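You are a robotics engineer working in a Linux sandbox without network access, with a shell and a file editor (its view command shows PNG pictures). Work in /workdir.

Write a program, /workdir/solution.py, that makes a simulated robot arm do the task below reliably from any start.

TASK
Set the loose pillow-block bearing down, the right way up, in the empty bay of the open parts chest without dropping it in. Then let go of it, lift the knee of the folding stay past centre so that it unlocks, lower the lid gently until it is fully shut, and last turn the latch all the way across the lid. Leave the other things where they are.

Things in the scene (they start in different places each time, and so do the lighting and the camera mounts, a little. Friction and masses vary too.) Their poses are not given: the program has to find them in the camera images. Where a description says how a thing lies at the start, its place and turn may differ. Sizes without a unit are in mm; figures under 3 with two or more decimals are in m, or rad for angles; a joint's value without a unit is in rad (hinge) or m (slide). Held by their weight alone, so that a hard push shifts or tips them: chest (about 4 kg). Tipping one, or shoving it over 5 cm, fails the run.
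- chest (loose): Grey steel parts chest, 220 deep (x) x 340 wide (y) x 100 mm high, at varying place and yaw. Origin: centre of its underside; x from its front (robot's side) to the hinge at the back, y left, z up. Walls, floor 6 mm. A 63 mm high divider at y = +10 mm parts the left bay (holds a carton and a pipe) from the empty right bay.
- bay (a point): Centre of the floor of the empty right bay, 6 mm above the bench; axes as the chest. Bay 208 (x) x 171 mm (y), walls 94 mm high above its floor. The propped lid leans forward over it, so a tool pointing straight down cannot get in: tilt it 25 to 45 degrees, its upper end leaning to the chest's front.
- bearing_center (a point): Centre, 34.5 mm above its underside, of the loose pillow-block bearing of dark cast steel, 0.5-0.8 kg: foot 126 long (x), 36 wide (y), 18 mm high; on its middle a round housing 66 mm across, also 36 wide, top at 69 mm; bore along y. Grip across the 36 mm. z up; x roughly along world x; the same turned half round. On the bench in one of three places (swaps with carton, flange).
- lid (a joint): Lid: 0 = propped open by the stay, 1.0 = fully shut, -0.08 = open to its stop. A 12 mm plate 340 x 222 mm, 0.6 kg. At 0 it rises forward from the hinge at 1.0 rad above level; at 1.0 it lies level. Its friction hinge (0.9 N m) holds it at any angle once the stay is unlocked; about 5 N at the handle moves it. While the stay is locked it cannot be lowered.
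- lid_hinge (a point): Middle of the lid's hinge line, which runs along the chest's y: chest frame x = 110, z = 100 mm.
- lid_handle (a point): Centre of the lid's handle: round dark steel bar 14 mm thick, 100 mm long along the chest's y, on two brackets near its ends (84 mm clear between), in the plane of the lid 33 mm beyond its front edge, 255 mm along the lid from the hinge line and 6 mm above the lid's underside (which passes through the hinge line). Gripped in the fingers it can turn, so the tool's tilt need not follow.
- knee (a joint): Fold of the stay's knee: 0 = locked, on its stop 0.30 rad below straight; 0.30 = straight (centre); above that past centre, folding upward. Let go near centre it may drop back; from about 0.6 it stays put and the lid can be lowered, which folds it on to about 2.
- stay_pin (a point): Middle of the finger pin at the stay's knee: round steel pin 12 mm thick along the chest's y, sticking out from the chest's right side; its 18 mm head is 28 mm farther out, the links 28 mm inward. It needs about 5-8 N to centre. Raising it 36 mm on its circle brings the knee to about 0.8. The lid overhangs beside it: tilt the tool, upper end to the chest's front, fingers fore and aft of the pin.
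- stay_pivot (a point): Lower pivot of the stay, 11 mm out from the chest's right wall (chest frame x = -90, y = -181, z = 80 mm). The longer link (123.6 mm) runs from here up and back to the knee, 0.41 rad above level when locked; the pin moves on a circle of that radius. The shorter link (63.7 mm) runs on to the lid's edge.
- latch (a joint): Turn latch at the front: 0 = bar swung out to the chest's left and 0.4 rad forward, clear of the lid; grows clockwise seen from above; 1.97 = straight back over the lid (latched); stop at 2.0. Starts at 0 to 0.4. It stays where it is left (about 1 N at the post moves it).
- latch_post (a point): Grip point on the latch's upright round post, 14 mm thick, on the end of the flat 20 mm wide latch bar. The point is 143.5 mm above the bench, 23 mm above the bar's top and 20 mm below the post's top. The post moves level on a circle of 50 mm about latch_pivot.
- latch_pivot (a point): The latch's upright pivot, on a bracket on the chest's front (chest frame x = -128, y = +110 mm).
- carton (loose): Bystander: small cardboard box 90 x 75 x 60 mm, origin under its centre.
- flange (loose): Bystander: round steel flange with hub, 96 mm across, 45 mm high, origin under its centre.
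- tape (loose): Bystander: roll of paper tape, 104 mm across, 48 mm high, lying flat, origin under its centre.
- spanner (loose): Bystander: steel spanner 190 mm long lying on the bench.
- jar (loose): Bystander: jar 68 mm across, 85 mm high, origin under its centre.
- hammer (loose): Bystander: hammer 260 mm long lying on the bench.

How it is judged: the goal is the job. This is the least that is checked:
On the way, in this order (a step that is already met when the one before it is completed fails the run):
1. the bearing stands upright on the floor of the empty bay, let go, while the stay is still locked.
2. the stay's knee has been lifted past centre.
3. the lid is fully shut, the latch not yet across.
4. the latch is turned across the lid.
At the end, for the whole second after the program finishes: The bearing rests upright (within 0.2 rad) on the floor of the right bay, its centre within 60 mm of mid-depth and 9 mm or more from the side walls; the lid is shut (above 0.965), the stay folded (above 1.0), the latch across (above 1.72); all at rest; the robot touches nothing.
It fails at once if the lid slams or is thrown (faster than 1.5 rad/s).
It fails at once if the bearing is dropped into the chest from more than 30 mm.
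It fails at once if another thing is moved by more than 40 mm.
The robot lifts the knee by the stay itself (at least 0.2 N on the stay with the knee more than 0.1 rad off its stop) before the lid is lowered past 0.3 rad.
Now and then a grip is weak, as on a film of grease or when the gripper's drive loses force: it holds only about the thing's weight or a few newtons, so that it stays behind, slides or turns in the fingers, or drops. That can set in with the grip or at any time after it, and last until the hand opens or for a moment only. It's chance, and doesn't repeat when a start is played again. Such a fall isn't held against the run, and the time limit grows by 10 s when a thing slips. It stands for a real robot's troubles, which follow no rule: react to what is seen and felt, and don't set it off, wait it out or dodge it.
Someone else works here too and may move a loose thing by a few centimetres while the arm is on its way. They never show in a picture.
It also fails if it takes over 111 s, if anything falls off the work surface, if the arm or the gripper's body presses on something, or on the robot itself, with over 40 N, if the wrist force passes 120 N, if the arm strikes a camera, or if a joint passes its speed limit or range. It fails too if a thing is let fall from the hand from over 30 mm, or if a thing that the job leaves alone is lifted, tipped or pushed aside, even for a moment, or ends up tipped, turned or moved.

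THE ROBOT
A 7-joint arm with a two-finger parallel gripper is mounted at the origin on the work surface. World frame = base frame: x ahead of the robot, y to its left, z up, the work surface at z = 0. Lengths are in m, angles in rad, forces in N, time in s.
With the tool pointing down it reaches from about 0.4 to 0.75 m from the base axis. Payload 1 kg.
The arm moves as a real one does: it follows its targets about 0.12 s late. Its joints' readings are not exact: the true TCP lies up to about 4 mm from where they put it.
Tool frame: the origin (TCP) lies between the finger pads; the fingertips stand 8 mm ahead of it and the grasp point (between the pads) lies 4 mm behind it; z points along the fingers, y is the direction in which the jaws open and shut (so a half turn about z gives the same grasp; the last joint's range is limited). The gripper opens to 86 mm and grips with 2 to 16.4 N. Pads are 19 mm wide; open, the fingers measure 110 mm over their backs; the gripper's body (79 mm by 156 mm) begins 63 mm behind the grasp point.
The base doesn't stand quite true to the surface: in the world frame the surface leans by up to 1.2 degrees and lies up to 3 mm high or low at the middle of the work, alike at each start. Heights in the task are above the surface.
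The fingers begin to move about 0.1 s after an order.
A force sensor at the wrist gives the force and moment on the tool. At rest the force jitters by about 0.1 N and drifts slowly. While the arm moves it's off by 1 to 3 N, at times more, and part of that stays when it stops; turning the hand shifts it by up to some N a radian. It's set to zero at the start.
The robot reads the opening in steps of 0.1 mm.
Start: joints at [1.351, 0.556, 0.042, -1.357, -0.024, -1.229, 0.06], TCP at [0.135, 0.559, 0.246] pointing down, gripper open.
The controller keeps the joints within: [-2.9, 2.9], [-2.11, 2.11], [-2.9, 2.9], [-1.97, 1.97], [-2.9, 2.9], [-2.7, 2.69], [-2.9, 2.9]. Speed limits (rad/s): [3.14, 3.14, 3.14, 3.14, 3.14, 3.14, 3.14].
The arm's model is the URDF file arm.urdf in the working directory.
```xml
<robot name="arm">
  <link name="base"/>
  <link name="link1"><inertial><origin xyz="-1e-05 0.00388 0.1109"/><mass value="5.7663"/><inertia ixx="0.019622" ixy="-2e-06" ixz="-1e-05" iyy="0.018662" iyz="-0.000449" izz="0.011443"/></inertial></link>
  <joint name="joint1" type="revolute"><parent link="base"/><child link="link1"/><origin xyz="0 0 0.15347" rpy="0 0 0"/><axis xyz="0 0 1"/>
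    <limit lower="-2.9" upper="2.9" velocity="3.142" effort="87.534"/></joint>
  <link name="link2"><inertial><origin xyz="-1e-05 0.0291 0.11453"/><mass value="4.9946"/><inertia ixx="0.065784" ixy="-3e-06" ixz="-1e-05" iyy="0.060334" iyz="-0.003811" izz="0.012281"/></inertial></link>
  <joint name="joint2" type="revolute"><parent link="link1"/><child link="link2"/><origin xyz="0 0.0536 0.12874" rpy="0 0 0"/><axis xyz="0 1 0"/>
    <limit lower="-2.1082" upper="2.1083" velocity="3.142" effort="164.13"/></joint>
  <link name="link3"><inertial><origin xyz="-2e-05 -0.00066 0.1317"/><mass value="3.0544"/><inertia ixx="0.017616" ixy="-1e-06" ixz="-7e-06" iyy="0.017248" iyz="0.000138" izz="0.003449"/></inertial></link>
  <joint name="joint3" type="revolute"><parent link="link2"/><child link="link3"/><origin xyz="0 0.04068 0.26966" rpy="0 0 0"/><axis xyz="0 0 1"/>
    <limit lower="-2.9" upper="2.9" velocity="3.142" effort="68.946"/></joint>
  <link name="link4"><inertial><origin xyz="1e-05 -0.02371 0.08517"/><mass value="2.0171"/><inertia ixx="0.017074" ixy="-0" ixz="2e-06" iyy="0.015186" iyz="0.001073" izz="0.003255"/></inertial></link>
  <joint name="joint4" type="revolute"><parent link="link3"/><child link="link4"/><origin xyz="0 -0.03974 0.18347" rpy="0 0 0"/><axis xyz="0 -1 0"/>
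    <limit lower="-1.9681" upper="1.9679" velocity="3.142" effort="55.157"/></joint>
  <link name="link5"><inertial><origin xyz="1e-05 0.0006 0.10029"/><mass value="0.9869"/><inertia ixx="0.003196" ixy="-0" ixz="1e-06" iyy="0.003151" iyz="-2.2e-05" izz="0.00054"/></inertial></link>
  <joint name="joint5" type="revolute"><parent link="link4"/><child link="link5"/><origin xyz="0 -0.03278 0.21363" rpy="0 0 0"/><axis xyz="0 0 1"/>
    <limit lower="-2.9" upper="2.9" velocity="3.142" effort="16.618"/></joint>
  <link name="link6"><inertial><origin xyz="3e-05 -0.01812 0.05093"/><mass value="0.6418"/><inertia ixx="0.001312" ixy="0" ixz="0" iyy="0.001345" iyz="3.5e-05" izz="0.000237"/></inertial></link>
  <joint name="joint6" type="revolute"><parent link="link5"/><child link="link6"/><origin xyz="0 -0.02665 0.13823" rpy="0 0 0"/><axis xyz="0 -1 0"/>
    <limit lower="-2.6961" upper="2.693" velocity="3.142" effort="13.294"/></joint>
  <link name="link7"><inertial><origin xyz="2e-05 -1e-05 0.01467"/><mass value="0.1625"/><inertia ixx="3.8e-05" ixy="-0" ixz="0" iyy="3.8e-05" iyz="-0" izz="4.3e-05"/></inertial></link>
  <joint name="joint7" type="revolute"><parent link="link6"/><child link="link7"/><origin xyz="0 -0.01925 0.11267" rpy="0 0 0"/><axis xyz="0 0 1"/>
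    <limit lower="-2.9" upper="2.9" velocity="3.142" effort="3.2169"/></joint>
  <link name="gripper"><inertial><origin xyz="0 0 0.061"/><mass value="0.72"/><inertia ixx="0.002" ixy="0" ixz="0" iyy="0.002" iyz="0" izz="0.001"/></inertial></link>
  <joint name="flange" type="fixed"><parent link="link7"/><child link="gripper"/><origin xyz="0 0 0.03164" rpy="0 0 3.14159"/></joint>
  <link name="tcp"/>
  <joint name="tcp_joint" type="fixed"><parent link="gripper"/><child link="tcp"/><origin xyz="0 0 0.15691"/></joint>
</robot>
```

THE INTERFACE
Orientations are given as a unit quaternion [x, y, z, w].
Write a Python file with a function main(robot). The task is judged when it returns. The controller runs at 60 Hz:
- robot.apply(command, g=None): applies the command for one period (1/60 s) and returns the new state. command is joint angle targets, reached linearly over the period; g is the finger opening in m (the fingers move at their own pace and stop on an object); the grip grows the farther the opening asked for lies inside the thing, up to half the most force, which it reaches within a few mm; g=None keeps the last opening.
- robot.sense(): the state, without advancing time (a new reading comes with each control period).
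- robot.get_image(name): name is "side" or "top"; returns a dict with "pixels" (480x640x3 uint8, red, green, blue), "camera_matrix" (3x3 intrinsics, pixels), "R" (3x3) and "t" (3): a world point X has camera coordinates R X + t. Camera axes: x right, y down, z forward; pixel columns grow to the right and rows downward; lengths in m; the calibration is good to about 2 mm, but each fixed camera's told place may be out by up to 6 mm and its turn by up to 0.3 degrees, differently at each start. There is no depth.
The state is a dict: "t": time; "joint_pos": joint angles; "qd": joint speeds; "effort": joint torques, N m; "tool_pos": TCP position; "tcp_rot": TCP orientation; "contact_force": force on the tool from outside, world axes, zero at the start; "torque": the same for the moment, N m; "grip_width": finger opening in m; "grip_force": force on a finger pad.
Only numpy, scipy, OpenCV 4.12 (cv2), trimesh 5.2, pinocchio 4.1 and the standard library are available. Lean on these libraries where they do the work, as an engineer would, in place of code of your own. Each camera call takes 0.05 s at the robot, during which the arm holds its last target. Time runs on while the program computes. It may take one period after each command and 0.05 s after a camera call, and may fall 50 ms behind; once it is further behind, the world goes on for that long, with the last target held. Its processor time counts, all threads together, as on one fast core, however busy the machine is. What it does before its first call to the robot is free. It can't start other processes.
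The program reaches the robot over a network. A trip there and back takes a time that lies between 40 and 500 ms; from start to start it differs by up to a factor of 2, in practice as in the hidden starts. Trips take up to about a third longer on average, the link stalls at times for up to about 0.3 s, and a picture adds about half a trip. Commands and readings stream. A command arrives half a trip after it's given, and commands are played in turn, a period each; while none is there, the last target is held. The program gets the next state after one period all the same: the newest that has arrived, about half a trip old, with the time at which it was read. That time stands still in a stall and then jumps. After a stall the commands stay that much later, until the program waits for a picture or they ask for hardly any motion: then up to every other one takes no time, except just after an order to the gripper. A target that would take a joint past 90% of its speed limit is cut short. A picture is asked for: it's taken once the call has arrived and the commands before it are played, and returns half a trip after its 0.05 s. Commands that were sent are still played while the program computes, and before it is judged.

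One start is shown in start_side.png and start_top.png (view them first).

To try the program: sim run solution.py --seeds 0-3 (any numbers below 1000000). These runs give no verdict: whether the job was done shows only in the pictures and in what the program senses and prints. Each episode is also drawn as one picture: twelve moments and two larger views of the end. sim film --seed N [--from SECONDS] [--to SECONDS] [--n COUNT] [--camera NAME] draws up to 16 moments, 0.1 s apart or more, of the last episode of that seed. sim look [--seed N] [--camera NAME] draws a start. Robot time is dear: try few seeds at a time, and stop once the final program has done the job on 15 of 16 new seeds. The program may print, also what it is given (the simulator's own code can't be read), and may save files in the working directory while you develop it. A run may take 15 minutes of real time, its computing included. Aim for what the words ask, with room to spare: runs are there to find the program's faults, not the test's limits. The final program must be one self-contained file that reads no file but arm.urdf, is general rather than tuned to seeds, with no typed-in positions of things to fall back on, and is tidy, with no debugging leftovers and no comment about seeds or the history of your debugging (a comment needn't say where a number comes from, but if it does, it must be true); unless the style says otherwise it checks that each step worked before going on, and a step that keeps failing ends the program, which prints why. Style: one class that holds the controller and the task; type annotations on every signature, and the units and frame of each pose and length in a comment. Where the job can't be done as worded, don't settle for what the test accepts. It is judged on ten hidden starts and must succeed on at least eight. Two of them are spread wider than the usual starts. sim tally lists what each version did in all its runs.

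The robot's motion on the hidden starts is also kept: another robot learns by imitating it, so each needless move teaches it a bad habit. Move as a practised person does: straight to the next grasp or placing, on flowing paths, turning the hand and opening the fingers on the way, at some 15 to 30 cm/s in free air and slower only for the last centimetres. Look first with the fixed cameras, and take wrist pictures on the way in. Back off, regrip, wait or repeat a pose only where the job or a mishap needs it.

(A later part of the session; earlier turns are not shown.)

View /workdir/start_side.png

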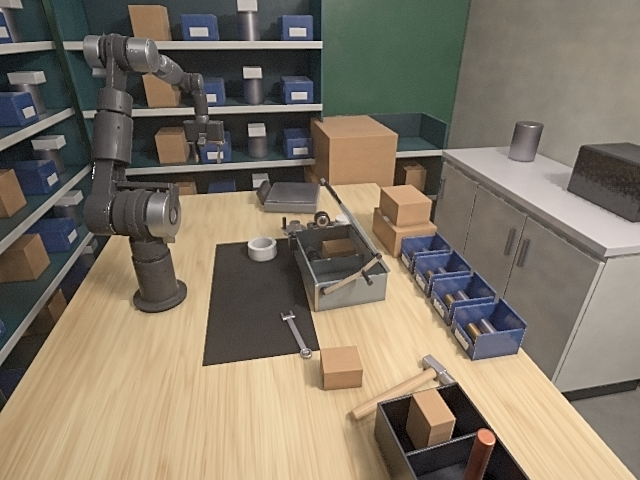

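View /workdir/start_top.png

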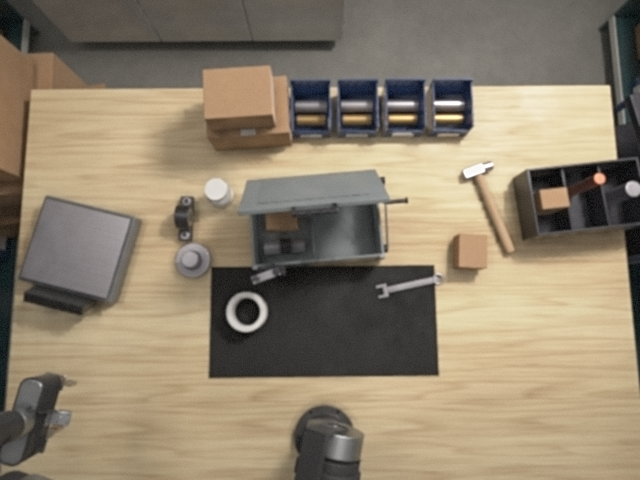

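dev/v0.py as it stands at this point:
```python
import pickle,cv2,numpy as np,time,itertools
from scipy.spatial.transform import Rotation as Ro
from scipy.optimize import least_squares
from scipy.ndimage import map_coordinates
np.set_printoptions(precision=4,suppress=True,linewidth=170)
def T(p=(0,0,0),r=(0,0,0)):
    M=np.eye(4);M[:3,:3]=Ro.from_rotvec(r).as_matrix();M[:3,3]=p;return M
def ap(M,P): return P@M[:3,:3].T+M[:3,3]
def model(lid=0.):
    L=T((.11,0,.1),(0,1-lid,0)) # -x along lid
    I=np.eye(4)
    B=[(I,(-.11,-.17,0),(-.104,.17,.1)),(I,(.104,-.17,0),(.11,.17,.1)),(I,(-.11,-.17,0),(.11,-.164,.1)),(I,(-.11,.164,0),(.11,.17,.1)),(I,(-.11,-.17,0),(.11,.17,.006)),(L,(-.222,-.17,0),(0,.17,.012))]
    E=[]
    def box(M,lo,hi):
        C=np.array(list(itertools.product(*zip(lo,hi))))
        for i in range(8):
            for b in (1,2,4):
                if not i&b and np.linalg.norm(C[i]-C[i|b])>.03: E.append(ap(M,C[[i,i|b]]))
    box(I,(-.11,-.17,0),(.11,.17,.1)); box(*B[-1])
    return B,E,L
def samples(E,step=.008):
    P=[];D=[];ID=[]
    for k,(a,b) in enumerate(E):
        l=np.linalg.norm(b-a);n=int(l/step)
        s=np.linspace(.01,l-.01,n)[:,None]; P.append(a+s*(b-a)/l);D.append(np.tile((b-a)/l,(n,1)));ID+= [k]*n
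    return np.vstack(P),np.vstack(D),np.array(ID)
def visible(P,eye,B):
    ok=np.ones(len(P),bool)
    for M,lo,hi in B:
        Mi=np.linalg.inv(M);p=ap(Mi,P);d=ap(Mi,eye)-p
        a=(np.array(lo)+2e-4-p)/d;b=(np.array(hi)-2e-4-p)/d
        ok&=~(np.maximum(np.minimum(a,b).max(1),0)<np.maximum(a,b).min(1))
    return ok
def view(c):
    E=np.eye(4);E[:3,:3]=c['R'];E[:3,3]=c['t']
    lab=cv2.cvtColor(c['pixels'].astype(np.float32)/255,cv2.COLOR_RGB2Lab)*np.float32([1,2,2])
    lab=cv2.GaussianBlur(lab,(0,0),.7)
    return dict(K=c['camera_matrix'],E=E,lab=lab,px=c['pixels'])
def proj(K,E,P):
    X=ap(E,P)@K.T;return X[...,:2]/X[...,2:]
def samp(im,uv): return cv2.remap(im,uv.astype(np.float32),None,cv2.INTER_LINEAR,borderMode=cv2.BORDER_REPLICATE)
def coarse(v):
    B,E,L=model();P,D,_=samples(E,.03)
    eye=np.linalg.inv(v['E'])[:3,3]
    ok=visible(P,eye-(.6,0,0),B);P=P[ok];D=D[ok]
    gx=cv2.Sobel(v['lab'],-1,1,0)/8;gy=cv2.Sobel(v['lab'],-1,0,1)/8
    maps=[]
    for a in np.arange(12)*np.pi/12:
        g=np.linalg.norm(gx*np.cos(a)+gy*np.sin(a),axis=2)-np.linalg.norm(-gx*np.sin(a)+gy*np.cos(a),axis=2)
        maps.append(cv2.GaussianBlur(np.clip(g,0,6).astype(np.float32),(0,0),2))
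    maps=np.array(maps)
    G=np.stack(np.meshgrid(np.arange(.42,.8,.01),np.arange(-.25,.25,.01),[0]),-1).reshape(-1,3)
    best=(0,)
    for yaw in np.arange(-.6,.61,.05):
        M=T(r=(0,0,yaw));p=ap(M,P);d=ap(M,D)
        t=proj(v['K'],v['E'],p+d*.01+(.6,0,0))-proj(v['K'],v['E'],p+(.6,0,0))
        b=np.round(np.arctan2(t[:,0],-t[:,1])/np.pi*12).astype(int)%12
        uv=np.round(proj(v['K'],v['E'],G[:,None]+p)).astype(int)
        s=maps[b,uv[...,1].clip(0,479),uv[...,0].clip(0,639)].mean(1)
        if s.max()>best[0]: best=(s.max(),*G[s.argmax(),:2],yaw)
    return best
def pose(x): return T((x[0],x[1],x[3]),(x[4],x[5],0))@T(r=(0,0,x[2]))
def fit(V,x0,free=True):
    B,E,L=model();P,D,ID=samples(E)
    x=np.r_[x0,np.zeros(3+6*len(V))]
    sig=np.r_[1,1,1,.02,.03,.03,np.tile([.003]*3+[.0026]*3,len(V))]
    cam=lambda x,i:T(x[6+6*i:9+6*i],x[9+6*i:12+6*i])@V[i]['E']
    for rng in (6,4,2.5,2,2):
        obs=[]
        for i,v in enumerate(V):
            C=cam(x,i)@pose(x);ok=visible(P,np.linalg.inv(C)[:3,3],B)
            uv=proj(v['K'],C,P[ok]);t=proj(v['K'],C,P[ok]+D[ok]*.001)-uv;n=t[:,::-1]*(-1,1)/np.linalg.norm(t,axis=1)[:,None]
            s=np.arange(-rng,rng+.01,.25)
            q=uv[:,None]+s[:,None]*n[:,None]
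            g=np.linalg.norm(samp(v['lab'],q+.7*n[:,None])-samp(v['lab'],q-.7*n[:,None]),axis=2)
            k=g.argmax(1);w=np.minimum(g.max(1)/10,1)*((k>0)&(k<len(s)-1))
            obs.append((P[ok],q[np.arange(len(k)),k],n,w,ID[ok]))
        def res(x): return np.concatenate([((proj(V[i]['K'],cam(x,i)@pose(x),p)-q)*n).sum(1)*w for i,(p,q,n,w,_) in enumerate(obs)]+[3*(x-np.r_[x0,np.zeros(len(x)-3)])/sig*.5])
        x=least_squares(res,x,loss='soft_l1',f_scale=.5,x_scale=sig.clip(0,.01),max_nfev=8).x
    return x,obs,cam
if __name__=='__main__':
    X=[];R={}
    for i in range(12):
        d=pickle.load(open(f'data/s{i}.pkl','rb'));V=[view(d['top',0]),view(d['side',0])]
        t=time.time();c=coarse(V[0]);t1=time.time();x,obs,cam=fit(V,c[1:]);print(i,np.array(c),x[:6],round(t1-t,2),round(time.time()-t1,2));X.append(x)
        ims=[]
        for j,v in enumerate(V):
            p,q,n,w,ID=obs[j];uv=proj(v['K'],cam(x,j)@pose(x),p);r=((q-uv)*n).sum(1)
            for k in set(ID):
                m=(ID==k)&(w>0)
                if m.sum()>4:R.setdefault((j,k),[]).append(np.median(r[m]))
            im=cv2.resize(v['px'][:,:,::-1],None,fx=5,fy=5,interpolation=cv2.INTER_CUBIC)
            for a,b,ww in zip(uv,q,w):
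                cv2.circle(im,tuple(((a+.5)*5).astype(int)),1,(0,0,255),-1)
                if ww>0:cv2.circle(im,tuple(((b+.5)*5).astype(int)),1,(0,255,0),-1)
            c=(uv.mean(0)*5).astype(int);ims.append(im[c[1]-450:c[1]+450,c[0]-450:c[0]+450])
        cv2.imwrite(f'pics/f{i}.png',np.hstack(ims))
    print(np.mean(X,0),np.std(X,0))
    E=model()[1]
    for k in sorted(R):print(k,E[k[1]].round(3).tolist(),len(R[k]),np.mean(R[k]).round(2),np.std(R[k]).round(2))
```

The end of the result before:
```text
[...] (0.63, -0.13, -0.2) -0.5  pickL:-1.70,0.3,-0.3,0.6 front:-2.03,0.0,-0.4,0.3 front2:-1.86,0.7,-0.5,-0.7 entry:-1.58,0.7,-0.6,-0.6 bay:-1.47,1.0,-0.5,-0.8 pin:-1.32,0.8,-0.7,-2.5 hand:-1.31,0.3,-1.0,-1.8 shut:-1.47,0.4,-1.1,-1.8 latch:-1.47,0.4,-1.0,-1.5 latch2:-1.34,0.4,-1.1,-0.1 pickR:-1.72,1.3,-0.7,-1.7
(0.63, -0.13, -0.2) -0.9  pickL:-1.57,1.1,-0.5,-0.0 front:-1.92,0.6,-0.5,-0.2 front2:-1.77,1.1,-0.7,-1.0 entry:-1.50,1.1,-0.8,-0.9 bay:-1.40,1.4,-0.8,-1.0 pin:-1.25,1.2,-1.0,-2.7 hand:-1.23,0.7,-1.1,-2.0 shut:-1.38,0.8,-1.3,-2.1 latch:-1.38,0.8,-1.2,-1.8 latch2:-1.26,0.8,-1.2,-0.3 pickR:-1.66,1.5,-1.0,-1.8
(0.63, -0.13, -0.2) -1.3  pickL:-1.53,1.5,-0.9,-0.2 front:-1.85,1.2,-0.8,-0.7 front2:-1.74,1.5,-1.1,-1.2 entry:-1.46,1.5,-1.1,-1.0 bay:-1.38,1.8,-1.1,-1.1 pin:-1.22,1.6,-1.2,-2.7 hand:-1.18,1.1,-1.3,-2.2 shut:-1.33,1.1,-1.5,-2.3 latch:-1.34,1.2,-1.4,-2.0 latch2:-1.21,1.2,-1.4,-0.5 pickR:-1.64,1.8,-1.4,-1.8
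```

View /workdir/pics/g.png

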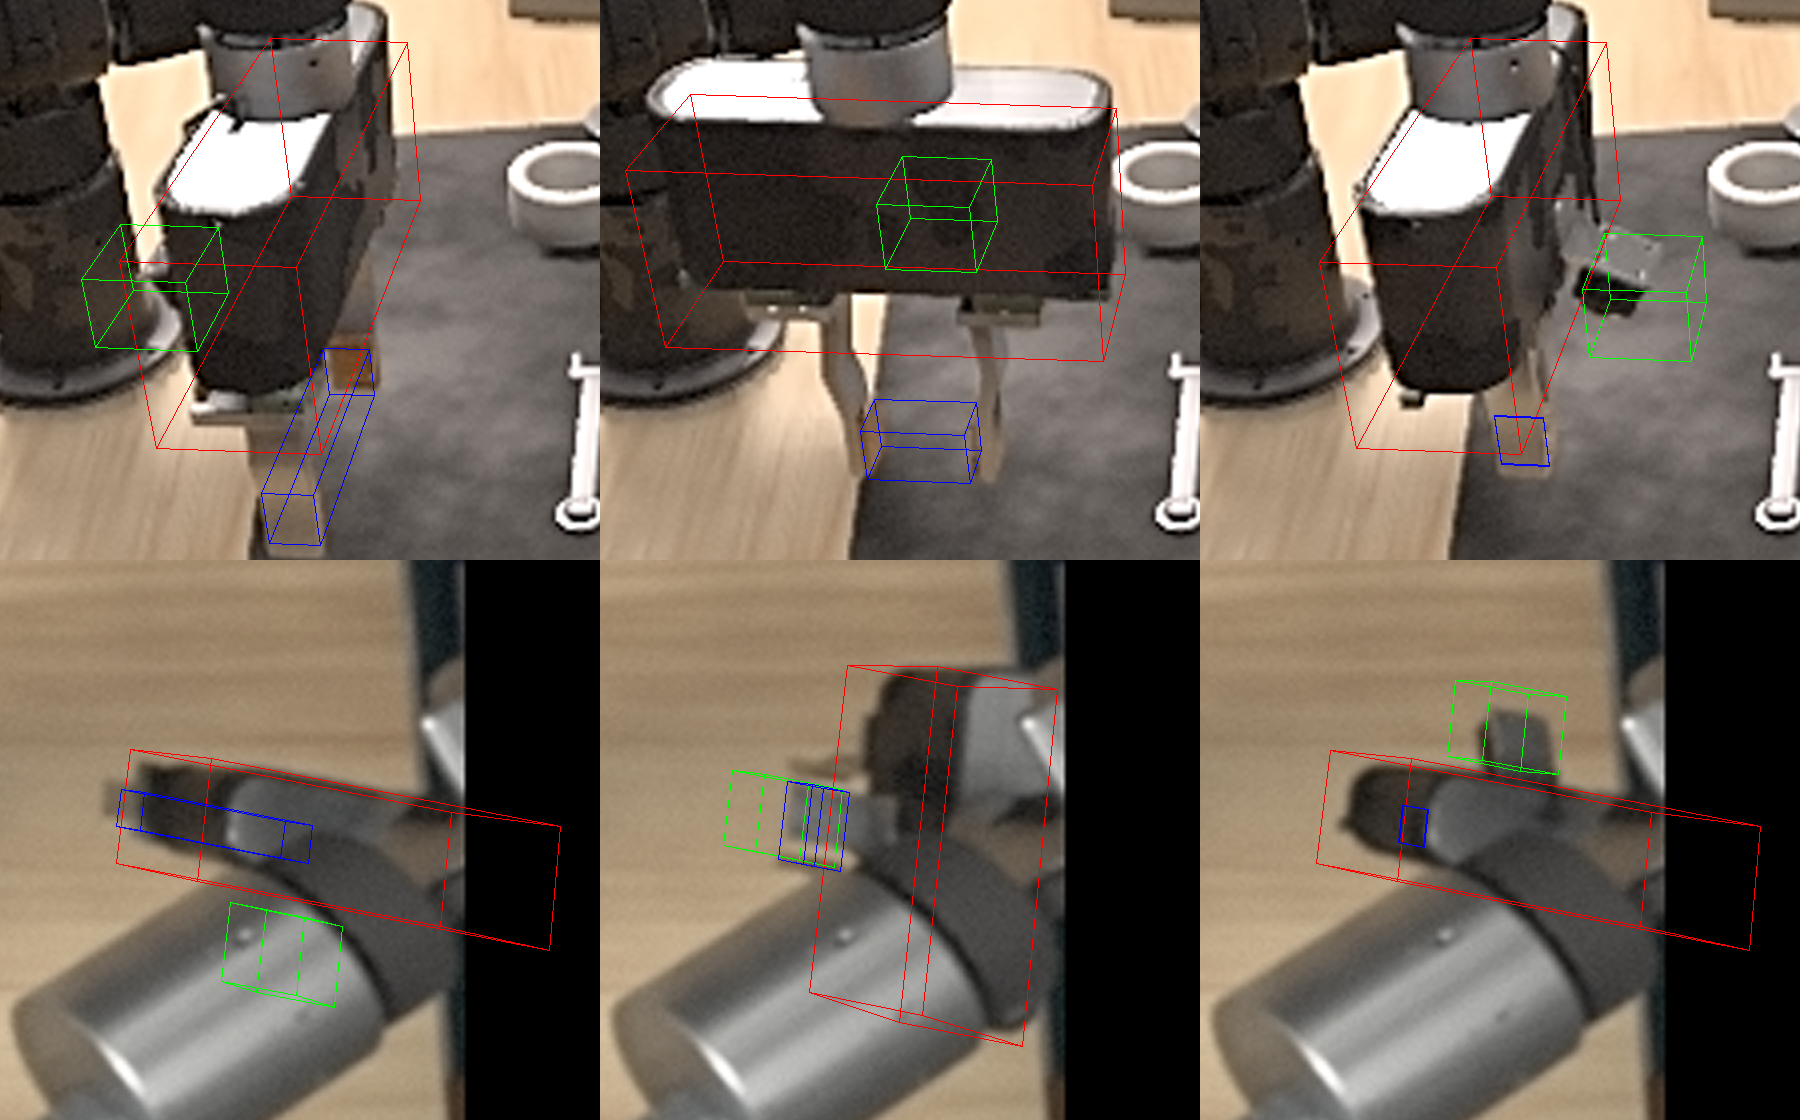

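```bash
cd /workdir; cat > dev/base.py <<'E'
import sys;sys.path.insert(0,'dev');from v0 import *
rows=[]
for n in ('top','side'):
  o=[]
  for i in (0,3,6):
    d=pickle.load(open(f'data/s{i}.pkl','rb'));c=d[n,0];v=view(c)
    im=cv2.resize(c['pixels'][:,:,::-1],None,fx=6,fy=6,interpolation=cv2.INTER_CUBIC);im=cv2.copyMakeBorder(im,0,300,0,0,0)
    im=(255*(im/255.)**.7).astype(np.uint8)
    a=np.linspace(0,6.283,40)
    for r,z in ((.08,0),(.08,.012),(.055,.012),(.055,.15)):
        for u in proj(v['K'],v['E'],np.c_[r*np.cos(a),r*np.sin(a),a*0+z]): cv2.circle(im,tuple(((u+.5)*6).astype(int)),1,(0,0,255),-1)
    u=(proj(v['K'],v['E'],np.array([0,0,.05]))*6).astype(int);o.append(im[u[1]-300:u[1]+300,u[0]-300:u[0]+300])
  rows.append(np.hstack(o))
cv2.imwrite('pics/g.png',np.vstack(rows))
E
python dev/base.py
```

View /workdir/pics/g.png

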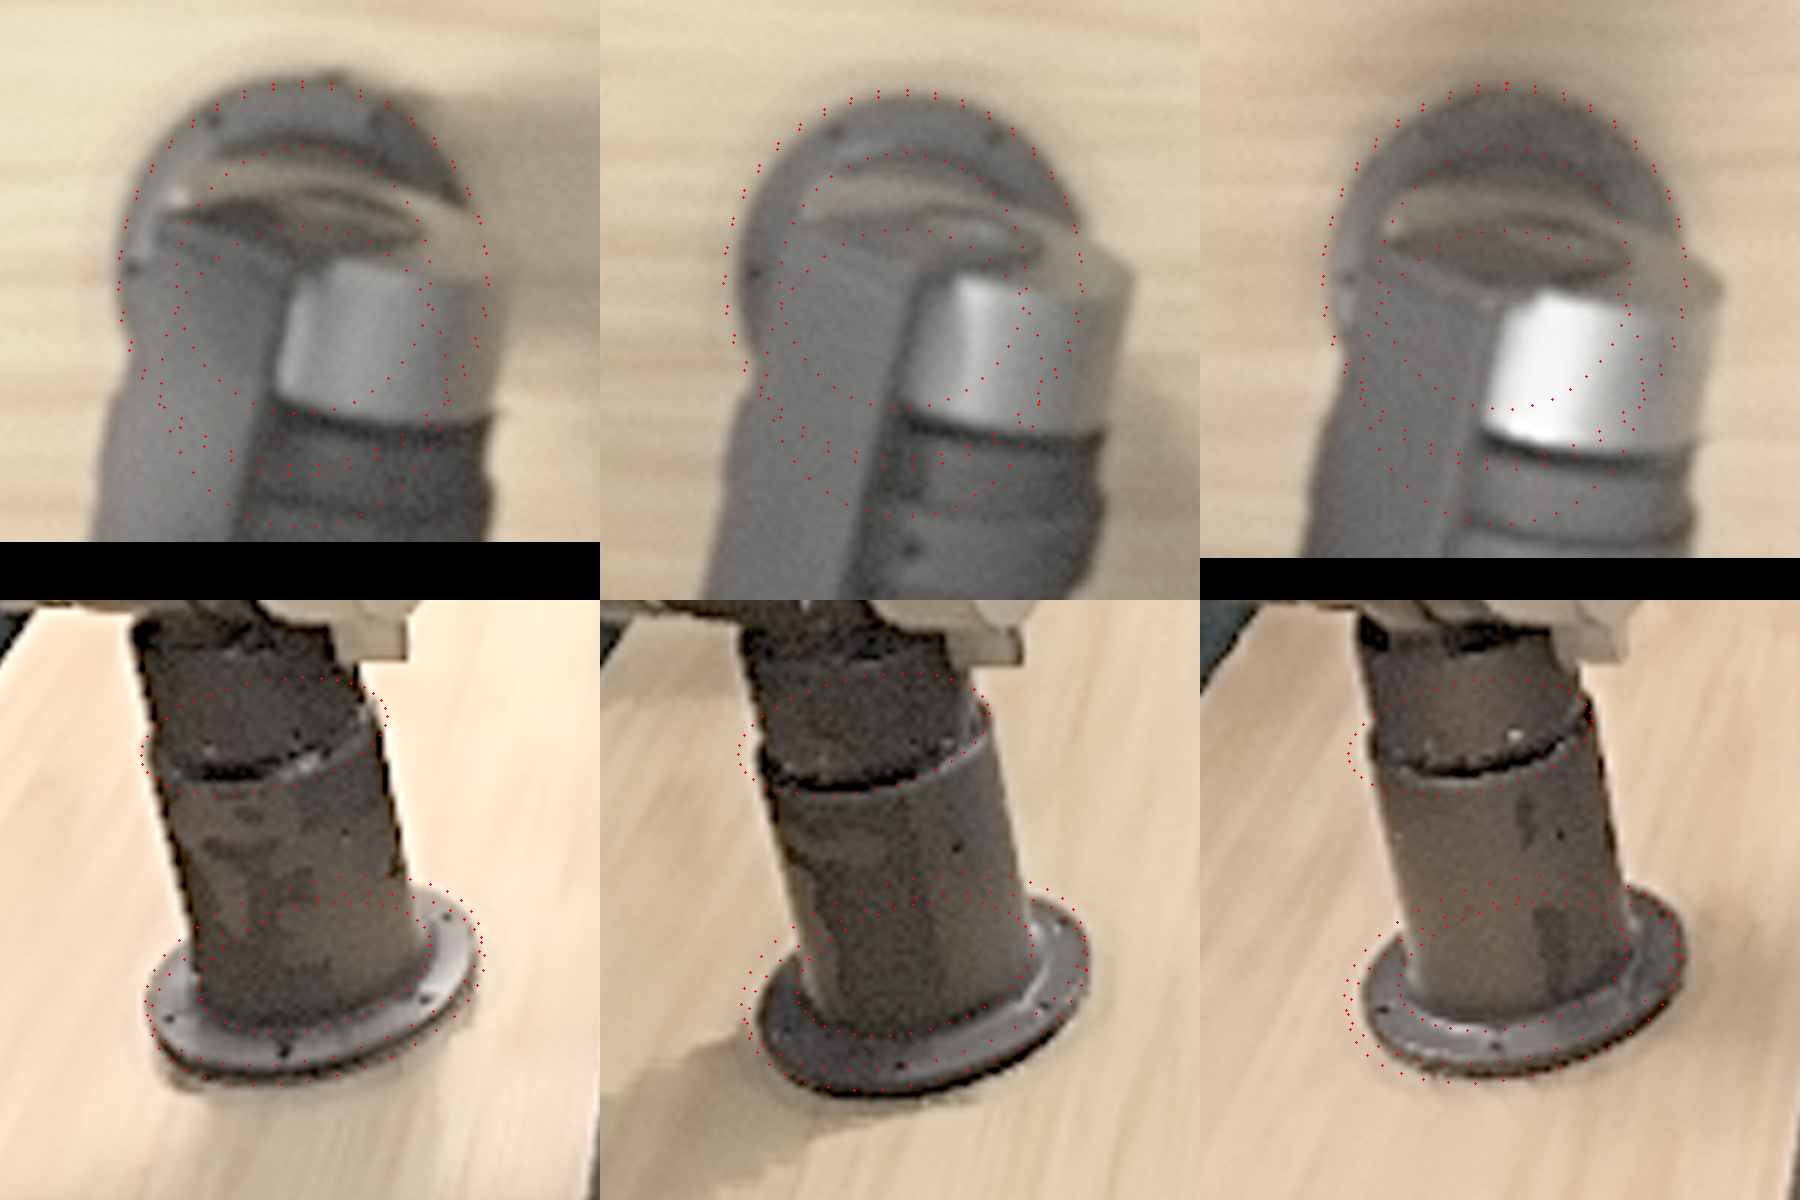

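```bash
cd /workdir; cat > dev/part1.py <<'E'
"""Put the bearing in the parts chest, unlock the stay, shut the lid and latch it.

Units: m, rad, N and s throughout; image positions are in pixels.
Frames: "world" is the robot's base frame; "bench" is the work surface (z = 0 on it); "chest" has
its origin under the chest's centre, x towards the hinge, y left, z up; "tool" is the TCP frame.
A Frame is a 4x4 transform. A Spot is (x, y, yaw) of a thing standing in the bench frame.
"""
from collections.abc import Callable, Sequence
from typing import Any

import cv2
import numpy as np
import pinocchio as pin
import trimesh
from scipy.ndimage import convolve1d
from scipy.optimize import least_squares

Array = np.ndarray
Frame = np.ndarray
Spot = np.ndarray
Solid = dict[str, Any]                # a convex part's edge samples and face planes, own frame
Model = list[tuple[Solid, Frame]]     # solids, each with its pose in the frame of the thing
View = dict[str, Any]                 # a picture, its camera, and where the arm covers it

cv2.setNumThreads(1)


def frame(xyz: Sequence[float] = (0, 0, 0), rotvec: Sequence[float] = (0, 0, 0)) -> Frame:
    """Transform from a translation (m) and a rotation vector (rad)."""
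    return pin.SE3(pin.exp3(np.array(rotvec, float)), np.array(xyz, float)).homogeneous


def carry(pose: Frame, points: Array) -> Array:
    """Points (m) given in the frame `pose`, expressed in its parent frame."""
    return np.asarray(points) @ pose[:3, :3].T + pose[:3, 3]


BENCH = frame((0, 0, 0), (0, 0, 0))


def standing(spot: Spot) -> Frame:
    """World pose of a thing that stands on the bench at `spot`."""
    return BENCH @ frame((spot[0], spot[1], 0), (0, 0, spot[2]))


# ---------------------------------------------------------------- shapes of the things

# Chest frame, m.
HINGE = np.array([0.110, 0.0, 0.100])
STAY_PIVOT = np.array([-0.090, -0.181, 0.080])
LATCH_PIVOT = np.array([-0.128, 0.110, 0.0])
STAY_LINK = 0.1236      # m, lower pivot to knee
STAY_LOCKED = 0.41      # rad, the long link above level while locked
LATCH_RADIUS = 0.050    # m, pivot to post


def lid_frame(lid: float) -> Frame:
    """The lid in the chest frame (origin on the hinge, -x along the lid); lid = 1 rad is shut."""
    return frame(HINGE, (0, 1 - lid, 0))


def stay_frame(rise: float) -> Frame:
    """The long link in the chest frame (x from pivot to knee), `rise` rad above level."""
    return frame(STAY_PIVOT, (0, -rise, 0))


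def latch_frame(latch: float) -> Frame:
    """The latch in the chest frame (x from pivot to post) at joint value `latch` rad."""
    return frame(LATCH_PIVOT, (0, 0, 1.97 - latch))


def solid(mesh: trimesh.Trimesh, tone: int, spacing: float) -> Solid:
    """Sample a convex mesh's edges every `spacing` m. Tone: -1 dark, +1 bright, 0 either."""
    real = mesh.face_adjacency_angles > 0.01
    ends = mesh.vertices[mesh.face_adjacency_edges[real]]
    span = ends[:, 1] - ends[:, 0]
    length = np.linalg.norm(span, axis=1)
    count = np.maximum(np.round(length / spacing), 1).astype(int)
    edge = np.repeat(np.arange(len(ends)), count)
    share = np.concatenate([(np.arange(n) + 0.5) / n for n in count])
    offsets = -(mesh.face_normals * mesh.triangles_center).sum(1)
    return {"points": ends[edge, 0] + share[:, None] * span[edge],
            "tangents": (span / length[:, None])[edge],
            "normals": mesh.face_normals[mesh.face_adjacency[real]][edge],
            "planes": np.unique(np.c_[mesh.face_normals, offsets].round(6), axis=0),
            "centre": mesh.bounds.mean(0), "tone": tone}


def box(low: Sequence[float], high: Sequence[float], tone: int = 0, spacing: float = 0.012) -> Solid:
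    """Box between two corners (m)."""
    return solid(trimesh.creation.box(bounds=[low, high]), tone, spacing)


def rod(start: Sequence[float], end: Sequence[float], radius: float, tone: int,
        sides: int = 12) -> Solid:
    """Cylinder between two points (m)."""
    return solid(trimesh.creation.cylinder(radius, segment=[start, end], sections=sides), tone, 0.005)


HERE = np.eye(4)
WALLS = [box((-.110, -.170, 0), (-.104, .170, .1)), box((.104, -.170, 0), (.110, .170, .1)),
         box((-.110, -.170, 0), (.110, -.164, .1)), box((-.110, .164, 0), (.110, .170, .1)),
         box((-.107, -.167, .001), (.107, .167, .006)), box((-.104, .007, .001), (.104, .013, .069))]
LID = [box((-.222, -.170, 0), (0, .170, .012)), rod((-.255, -.05, .006), (-.255, .05, .006), .007, -1)]
STAY = [rod((STAY_LINK, -.004, 0), (STAY_LINK, -.054, 0), .006, -1),
        rod((STAY_LINK, -.054, 0), (STAY_LINK, -.058, 0), .009, -1),
        box((0, -.002, -.007), (STAY_LINK, .002, .007))]
LATCH = [rod((LATCH_RADIUS, 0, .1205), (LATCH_RADIUS, 0, .1635), .007, -1),
         box((0, -.010, .1155), (LATCH_RADIUS + .010, .010, .1205), 0, 0.005)]
BEARING = [(part, HERE) for part in (
    box((-.063, -.018, 0), (.063, .018, .018), -1, 0.006),
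    rod((0, -.018, .036), (0, .018, .036), .033, -1, 24),
    rod((0, -.0185, .036), (0, .0185, .036), .024, 1),
    rod((-.048, 0, .018), (-.048, 0, .019), .011, 1), rod((.048, 0, .018), (.048, 0, .019), .011, 1))]
ROBOT_BASE = [(rod((0, 0, 0), (0, 0, .010), .078, -1, 48), HERE),
              (rod((0, 0, .010), (0, 0, .150), .052, -1, 48), HERE)]


def chest_model(lid: float = 0.0, rise: float | None = STAY_LOCKED) -> Model:
    """The chest's walls, lid and, unless `rise` is None, stay, in the chest frame."""
    return ([(part, HERE) for part in WALLS] + [(part, lid_frame(lid)) for part in LID]
            + ([] if rise is None else [(part, stay_frame(rise)) for part in STAY]))


# ---------------------------------------------------------------- fitting shapes to pictures

def make_view(picture: dict[str, Any], correction: Frame) -> View:
    """Colour gradients of a picture, and its camera with `correction` (camera frame) applied."""
    lab = cv2.cvtColor(picture["pixels"], cv2.COLOR_RGB2Lab).astype(np.float32)
    lab = cv2.GaussianBlur(lab * np.float32([0.4, 1.5, 1.5]), (0, 0), 0.6)
    gx, gy = cv2.Sobel(lab, -1, 1, 0, scale=1 / 8), cv2.Sobel(lab, -1, 0, 1, scale=1 / 8)
    return {"K": picture["camera_matrix"], "lightness": lab[..., 0], "gx": gx, "gy": gy,
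            "E": correction @ pin.SE3(picture["R"], picture["t"]).homogeneous,
            "arm": np.zeros(lab.shape[:2], np.uint8)}


def project(view: View, points: Array, correction: Frame = HERE) -> Array:
    """Pixels of world points (m)."""
    rays = carry(correction @ view["E"], points) @ view["K"].T
    return rays[..., :2] / rays[..., 2:]


def sample(image: Array, pixels: Array) -> Array:
    """Values of an image at a (rows, columns, 2) array of pixel positions."""
    return cv2.remap(image, pixels.astype(np.float32), None, cv2.INTER_LINEAR)


def outline(view: View, model: Model, pose: Frame, others: Model = ()) -> tuple[Array, Array, Array]:
    """Edges of a model at world `pose` that the camera sees past itself and `others` (world).

    Gives points (m, the model's frame), image normals pointing out of the solids, and tones.
    """
    eye = np.linalg.inv(view["E"] @ pose)[:3, 3]
    rows = []
    for part, at in model:
        facing = np.einsum("nij,nj->ni", part["normals"], carry(np.linalg.inv(at), eye) - part["points"]) > 0
        seen = facing[:, 0] != facing[:, 1] if part["tone"] else facing.any(1)
        points = part["points"][seen]
        outward = part["normals"][seen].sum(1)
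        rows.append(np.c_[carry(at, points), carry(at, points + 1e-3 * part["tangents"][seen]),
                          carry(at, points + 1e-3 * outward), np.full(len(points), part["tone"])])
    rows = np.vstack(rows)
    for part, at in [*model, *((part, np.linalg.inv(pose) @ at) for part, at in others)]:
        planes = part["planes"] @ np.linalg.inv(at)
        depth = planes[:, :3] @ rows[:, :3].T + planes[:, 3:] + 2e-4
        slope = planes[:, :3] @ (eye - rows[:, :3]).T + 1e-12
        crossing = -depth / slope
        enters = np.where(slope < 0, crossing, 0).max(0).clip(0)
        rows = rows[enters >= np.where(slope > 0, crossing, 1).min(0)]
    pixels, ahead, outside = (project(view, carry(pose, rows[:, i:i + 3])) for i in (0, 3, 6))
    normals = (ahead - pixels)[:, ::-1] * (-1, 1)
    normals /= np.linalg.norm(normals, axis=1, keepdims=True) + 1e-12
    normals *= np.where(((outside - pixels) * normals).sum(1) < 0, -1, 1)[:, None]
    column, row = np.round(pixels).clip(0, (639, 479)).astype(int).T
    free = view["arm"][row, column] == 0
    return rows[free, :3], normals[free], rows[free, 9]


def edge_strength(view: View, pixels: Array, normals: Array, tones: Array) -> Array:
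    """How well (0..1) each of n edges is borne out at each of its m trial pixels (n, m, 2)."""
    if not len(pixels):
        return np.zeros(pixels.shape[:2])
    gx, gy = sample(view["gx"], pixels), sample(view["gy"], pixels)
    nx, ny = normals.astype(np.float32).T[..., None, None]
    across, along = gx * nx + gy * ny, gy * nx - gx * ny
    either = np.sqrt(np.einsum("nmc,nmc->nm", across, across))
    toned = -tones[:, None] * across[..., 0]
    slope = (np.where(tones[:, None] == 0, either, toned) - 0.7 * np.abs(along[..., 0])).clip(0)
    return slope / (slope + 4.0)


def match(views: Sequence[View], model: Model, pose: Frame, others: Model = ()) -> tuple[float, int]:
    """Mean edge strength of a model at world `pose`, and the number of edge points in sight."""
    found = []
    for view in views:
        points, normals, tones = outline(view, model, pose, others)
        trials = project(view, carry(pose, points))[:, None] + normals[:, None] * np.c_[[-0.5, 0, 0.5]]
        found.append(edge_strength(view, trials, normals, tones).max(1))
    found = np.concatenate(found)
    return float(found.sum() / max(len(found), 1)), len(found)


def sweep(view: View, model: Model, places: Array, yaws: Array, blur: float, stride: int = 1,
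          others: Model = ()) -> Array:
    """Try a model at neighbouring places (n, 2; m, bench) and yaws; rows of (score, x, y, yaw)."""
    if blur:
        view = view | {key: cv2.GaussianBlur(view[key], (0, 0), blur) for key in ("gx", "gy")}
    middle, rows = places.mean(0), []
    camera = view["K"] @ view["E"][:3]
    shifts = ((places - middle) @ (camera[:, :3] @ BENCH[:3, :2]).T).astype(np.float32)
    for yaw in yaws:
        pose = standing(np.r_[middle, yaw])
        points, normals, tones = (a[::stride] for a in outline(view, model, pose, others))
        rays = (carry(pose, points) @ camera[:, :3].T + camera[:, 3]).astype(np.float32)[:, None] + shifts
        score = edge_strength(view, rays[..., :2] / rays[..., 2:], normals, tones).sum(0)
        rows.append(np.c_[score / max(len(points), 1), places, np.full(len(places), yaw)])
    return np.vstack(rows)


def grid(centre: Sequence[float], reach: Sequence[float], step: float) -> Array:
    """Places (n, 2) within `reach` of `centre`, `step` apart (m)."""
    axes = [c + step * np.arange(-round(r / step), round(r / step) + 1) for c, r in zip(centre, reach)]
    return np.stack(np.meshgrid(*axes), -1).reshape(-1, 2)


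def snap(view: View, model: Model, pose: Frame, reach: float, others: Model = ()) -> tuple[Array, ...]:
    """Pair model edges with picture edges within `reach` px: points, pixels, normals, weights."""
    points, normals, tones = outline(view, model, pose, others)
    offsets = np.arange(-reach, reach + 0.1, 0.25)
    trials = project(view, carry(pose, points))[:, None] + offsets[:, None] * normals[:, None]
    strength = edge_strength(view, trials, normals, tones)
    inner = strength[:, 1:-1]
    peaks = inner * (inner >= strength[:, :-2]) * (inner > strength[:, 2:])
    best = (peaks * np.exp(-0.5 * (offsets[1:-1] / reach) ** 2)).argmax(1)
    every = np.arange(len(points))
    return points, trials[every, best + 1], normals, peaks[every, best]


def misfit(view: View, pairs: tuple[Array, ...], pose: Frame, correction: Frame = HERE) -> Array:
    """Weighted distances (px) between paired edges, with the model at world `pose`."""
    points, pixels, normals, weights = pairs
    return ((project(view, carry(pose, points), correction) - pixels) * normals).sum(1) * weights


def refine(views: Sequence[View], model: Model, spot: Spot, others: Model = ()) -> Spot:
    """Improve a spot that is already right to about two pixels."""
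    start = spot
    for reach in (3.0, 2.0, 1.5):
        pairs = [snap(view, model, standing(spot), reach, others) for view in views]

        def residuals(trial: Spot) -> Array:
            pose = standing(trial)
            return np.concatenate([*(misfit(v, p, pose) for v, p in zip(views, pairs)),
                                   (trial - start) / (0.02, 0.02, 0.3)])

        spot = least_squares(residuals, spot, loss="soft_l1", f_scale=0.3, max_nfev=5).x
    return spot


def find_chest(view: View, model: Model, centre: Sequence[float], reach: Sequence[float],
               yaws: Array) -> Spot:
    """Search one view for the chest within `reach` of `centre` (m, bench), coarse to fine."""
    rows = sweep(view, model, grid(centre, reach, 0.012), yaws, 1.5, 4)
    spot = rows[rows[:, 0].argmax(), 1:]
    rows = sweep(view, model, grid(spot[:2], (0.018, 0.018), 0.003),
                 spot[2] + np.linspace(-0.06, 0.06, 7), 0)
    return refine([view], model, rows[rows[:, 0].argmax(), 1:])


def calibrate(views: Sequence[View], spots: Sequence[Spot]) -> tuple[Spot, list[Frame]]:
    """Correct the cameras' told poses so that they agree on the chest and on the robot's base.

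    `spots` holds the chest as each view alone sees it. Gives its spot and the corrections.
    """
    model = chest_model()
    spread = np.tile([0.003] * 3 + [0.002] * 3, len(views))   # m and rad, camera frame
    pairs = [(snap(view, model, standing(spot), 1.5), snap(view, ROBOT_BASE, HERE, 4.0))
             for view, spot in zip(views, spots)]

    def corrections(x: Array) -> list[Frame]:
        return [frame(c[:3], c[3:]) for c in x[3:].reshape(-1, 6)]

    def residuals(x: Array) -> Array:
        rows, pose = [x[3:] / spread], standing(x[:3])
        for view, (chest, base), fix in zip(views, pairs, corrections(x)):
            rows += [misfit(view, chest, pose, fix), misfit(view, base, HERE, fix)]
        return np.concatenate(rows)

    x = np.r_[np.mean(spots, 0), 0 * spread]
    for _ in range(2):
        x = least_squares(residuals, x, loss="soft_l1", f_scale=0.7, x_scale=0.003, max_nfev=6).x
        fixed = [view | {"E": fix @ view["E"]} for view, fix in zip(views, corrections(x))]
        pairs = [(snap(view, model, standing(x[:3]), 1.5), snap(view, ROBOT_BASE, HERE, 2.0))
                 for view in fixed]
    return x[:3], corrections(x)
E
cat > dev/v1.py <<'E'
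import os;os.environ['OMP_NUM_THREADS']='1';os.environ['OPENBLAS_NUM_THREADS']='1'
import sys,pickle,time;sys.path.insert(0,'dev')
import part1;from part1 import *
np.set_printoptions(precision=4,suppress=True,linewidth=190)
def draw(v,items,c,half=90,s=5):
    im=cv2.resize(cv2.copyMakeBorder(v['px'][:,:,::-1],100,100,100,100,0),None,fx=s,fy=s,interpolation=cv2.INTER_CUBIC)
    for m,p,*o in items:
        P,n,t=outline(v,m,p,*o)
        for u,tt in zip(project(v,carry(p,P)),t): cv2.circle(im,tuple(((u+100.5)*s).astype(int)),1,[(0,0,255),(255,0,0),(0,255,0)][int(tt)],-1)
    u=((project(v,np.array(c))+100)*s).astype(int);return im[u[1]-half*s:u[1]+half*s,u[0]-half*s:u[0]+half*s]
def load(i,k=0):
    d=pickle.load(open(f'data/s{i}.pkl','rb'));return [make_view(d[n,k],HERE)|{'px':d[n,k]['pixels']} for n in ('top','side')]
if __name__=='__main__':
  X=[];Bs=[]
  for i in range(12):
    t0=time.time();V=load(i);m=chest_model();t1=time.time()
    a=find_chest(V[0],m,(.58,0),(.16,.26),np.arange(-.48,.5,.08));t2=time.time()
    b=find_chest(V[1],m,a[:2],(.024,.024),a[2:]);t3=time.time()
    s,fix=calibrate(V,[a,b]);t4=time.time()
    # free 6-dof fit with told cameras
    pairs=[snap(v,m,standing(sp),1.5) for v,sp in zip(V,(a,b))]
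    ps=lambda x:frame((x[0],x[1],x[3]),(x[4],x[5],0))@frame(rotvec=(0,0,x[2]))
    x=np.r_[s,np.zeros(15)];cs=lambda x,j:frame(x[6+6*j:9+6*j],x[9+6*j:12+6*j])
    for it in range(4):
        x=least_squares(lambda x:np.concatenate([misfit(V[j],pairs[j],ps(x),cs(x,j)) for j in (0,1)]+[x[6:]/np.tile([.003]*3+[.002]*3,2)]),x,loss='soft_l1',f_scale=.5,x_scale=.003).x
        pairs=[snap(V[j]|{'E':cs(x,j)@V[j]['E']},m,ps(x),1.5) for j in (0,1)]
    X.append(x[:6])
    print(i,a,b-a,s-a,x[3:6],np.round([match([V[0]],m,standing(a))[0],match([V[1]],m,standing(b))[0]],2),np.diff([t0,t1,t2,t3,t4]).round(2))
    cv2.imwrite(f'pics/f{i}.png',np.hstack([draw(V[j]|{'E':cs(x,j)@V[j]['E']},[(m,ps(x))],(*s[:2],.1)) for j in (0,1)]))
  print(np.mean(X,0),np.std(X,0))
E
python dev/v1.py
```

View /workdir/pics/f10.png

```text
0 [ 0.5945 -0.0238 -0.0422] [-0.0067 -0.0039  0.0084] [-0.0055 -0.0011  0.0043] [-0.0022 -0.0155 -0.0016] [0.49 0.61] [0.16 0.4  0.12 0.09]
1 [ 0.5822 -0.0007  0.1393] [ 0.0058 -0.0142  0.0053] [ 0.0043 -0.0067  0.0019] [-0.0059 -0.0196 -0.003 ] [0.46 0.58] [0.04 0.34 0.13 0.1 ]
2 [ 0.5926 -0.0947 -0.121 ] [0.0027 0.0062 0.0049] [-0.005   0.0011  0.0012] [ 0.0016 -0.0182 -0.0097] [0.47 0.62] [0.02 0.22 0.13 0.09]
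3 [ 0.5482 -0.0407  0.0287] [-0.0003 -0.0015 -0.004 ] [-0.0014  0.004  -0.003 ] [-0.0023 -0.0218 -0.0083] [0.47 0.57] [0.03 0.38 0.15 0.1 ]
4 [ 0.6058 -0.0322 -0.12  ] [ 0.001  -0.0077 -0.0047] [ 0.0038 -0.0047 -0.0054] [-0.0056 -0.0177 -0.006 ] [0.52 0.6 ] [0.03 0.34 0.13 0.1 ]
5 [ 0.5789  0.1374 -0.0624] [-0.003   0.0026  0.005 ] [ 0.0002 -0.0011  0.0006] [-0.0025 -0.0136 -0.0042] [0.5  0.63] [0.03 0.4  0.11 0.09]
6 [ 0.5497 -0.1279 -0.0346] [ 0.0061  0.0067 -0.0039] [ 0.0017  0.0012 -0.0026] [-0.0026 -0.0197 -0.0115] [0.48 0.58] [0.03 0.36 0.15 0.07]
7 [ 0.5607 -0.0448 -0.0763] [-0.0032  0.0023 -0.0073] [-0.0014  0.0017 -0.0049] [-0.0023 -0.0201 -0.0097] [0.44 0.58] [0.03 0.24 0.09 0.06]
8 [ 0.5091  0.0005 -0.128 ] [-0.0004 -0.0048  0.0001] [-0.0005  0.0039 -0.0009] [-0.0045 -0.0194 -0.007 ] [0.53 0.54] [0.02 0.27 0.12 0.11]
9 [ 0.5946  0.0667 -0.0765] [-0.0129 -0.004  -0.0025] [-0.0079 -0.0029 -0.0021] [-0.0023 -0.0165 -0.0048] [0.48 0.58] [0.03 0.39 0.1  0.09]
10 [ 0.607  -0.0486 -0.1023] [-0.0036  0.0061  0.0037] [-0.0021 -0.001   0.0042] [-0.0019 -0.0148 -0.0063] [0.49 0.55] [0.03 0.35 0.13 0.05]
11 [ 0.5891 -0.05   -0.1334] [ 0.0092  0.0066 -0.0016] [ 0.0064  0.0015 -0.0039] [ 0.0027 -0.021  -0.0049] [0.51 0.56] [0.03 0.31 0.14 0.07]
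[ 0.5776 -0.0231 -0.0667 -0.0023 -0.0182 -0.0064] [0.0274 0.0659 0.0759 0.0024 0.0025 0.0028]
```

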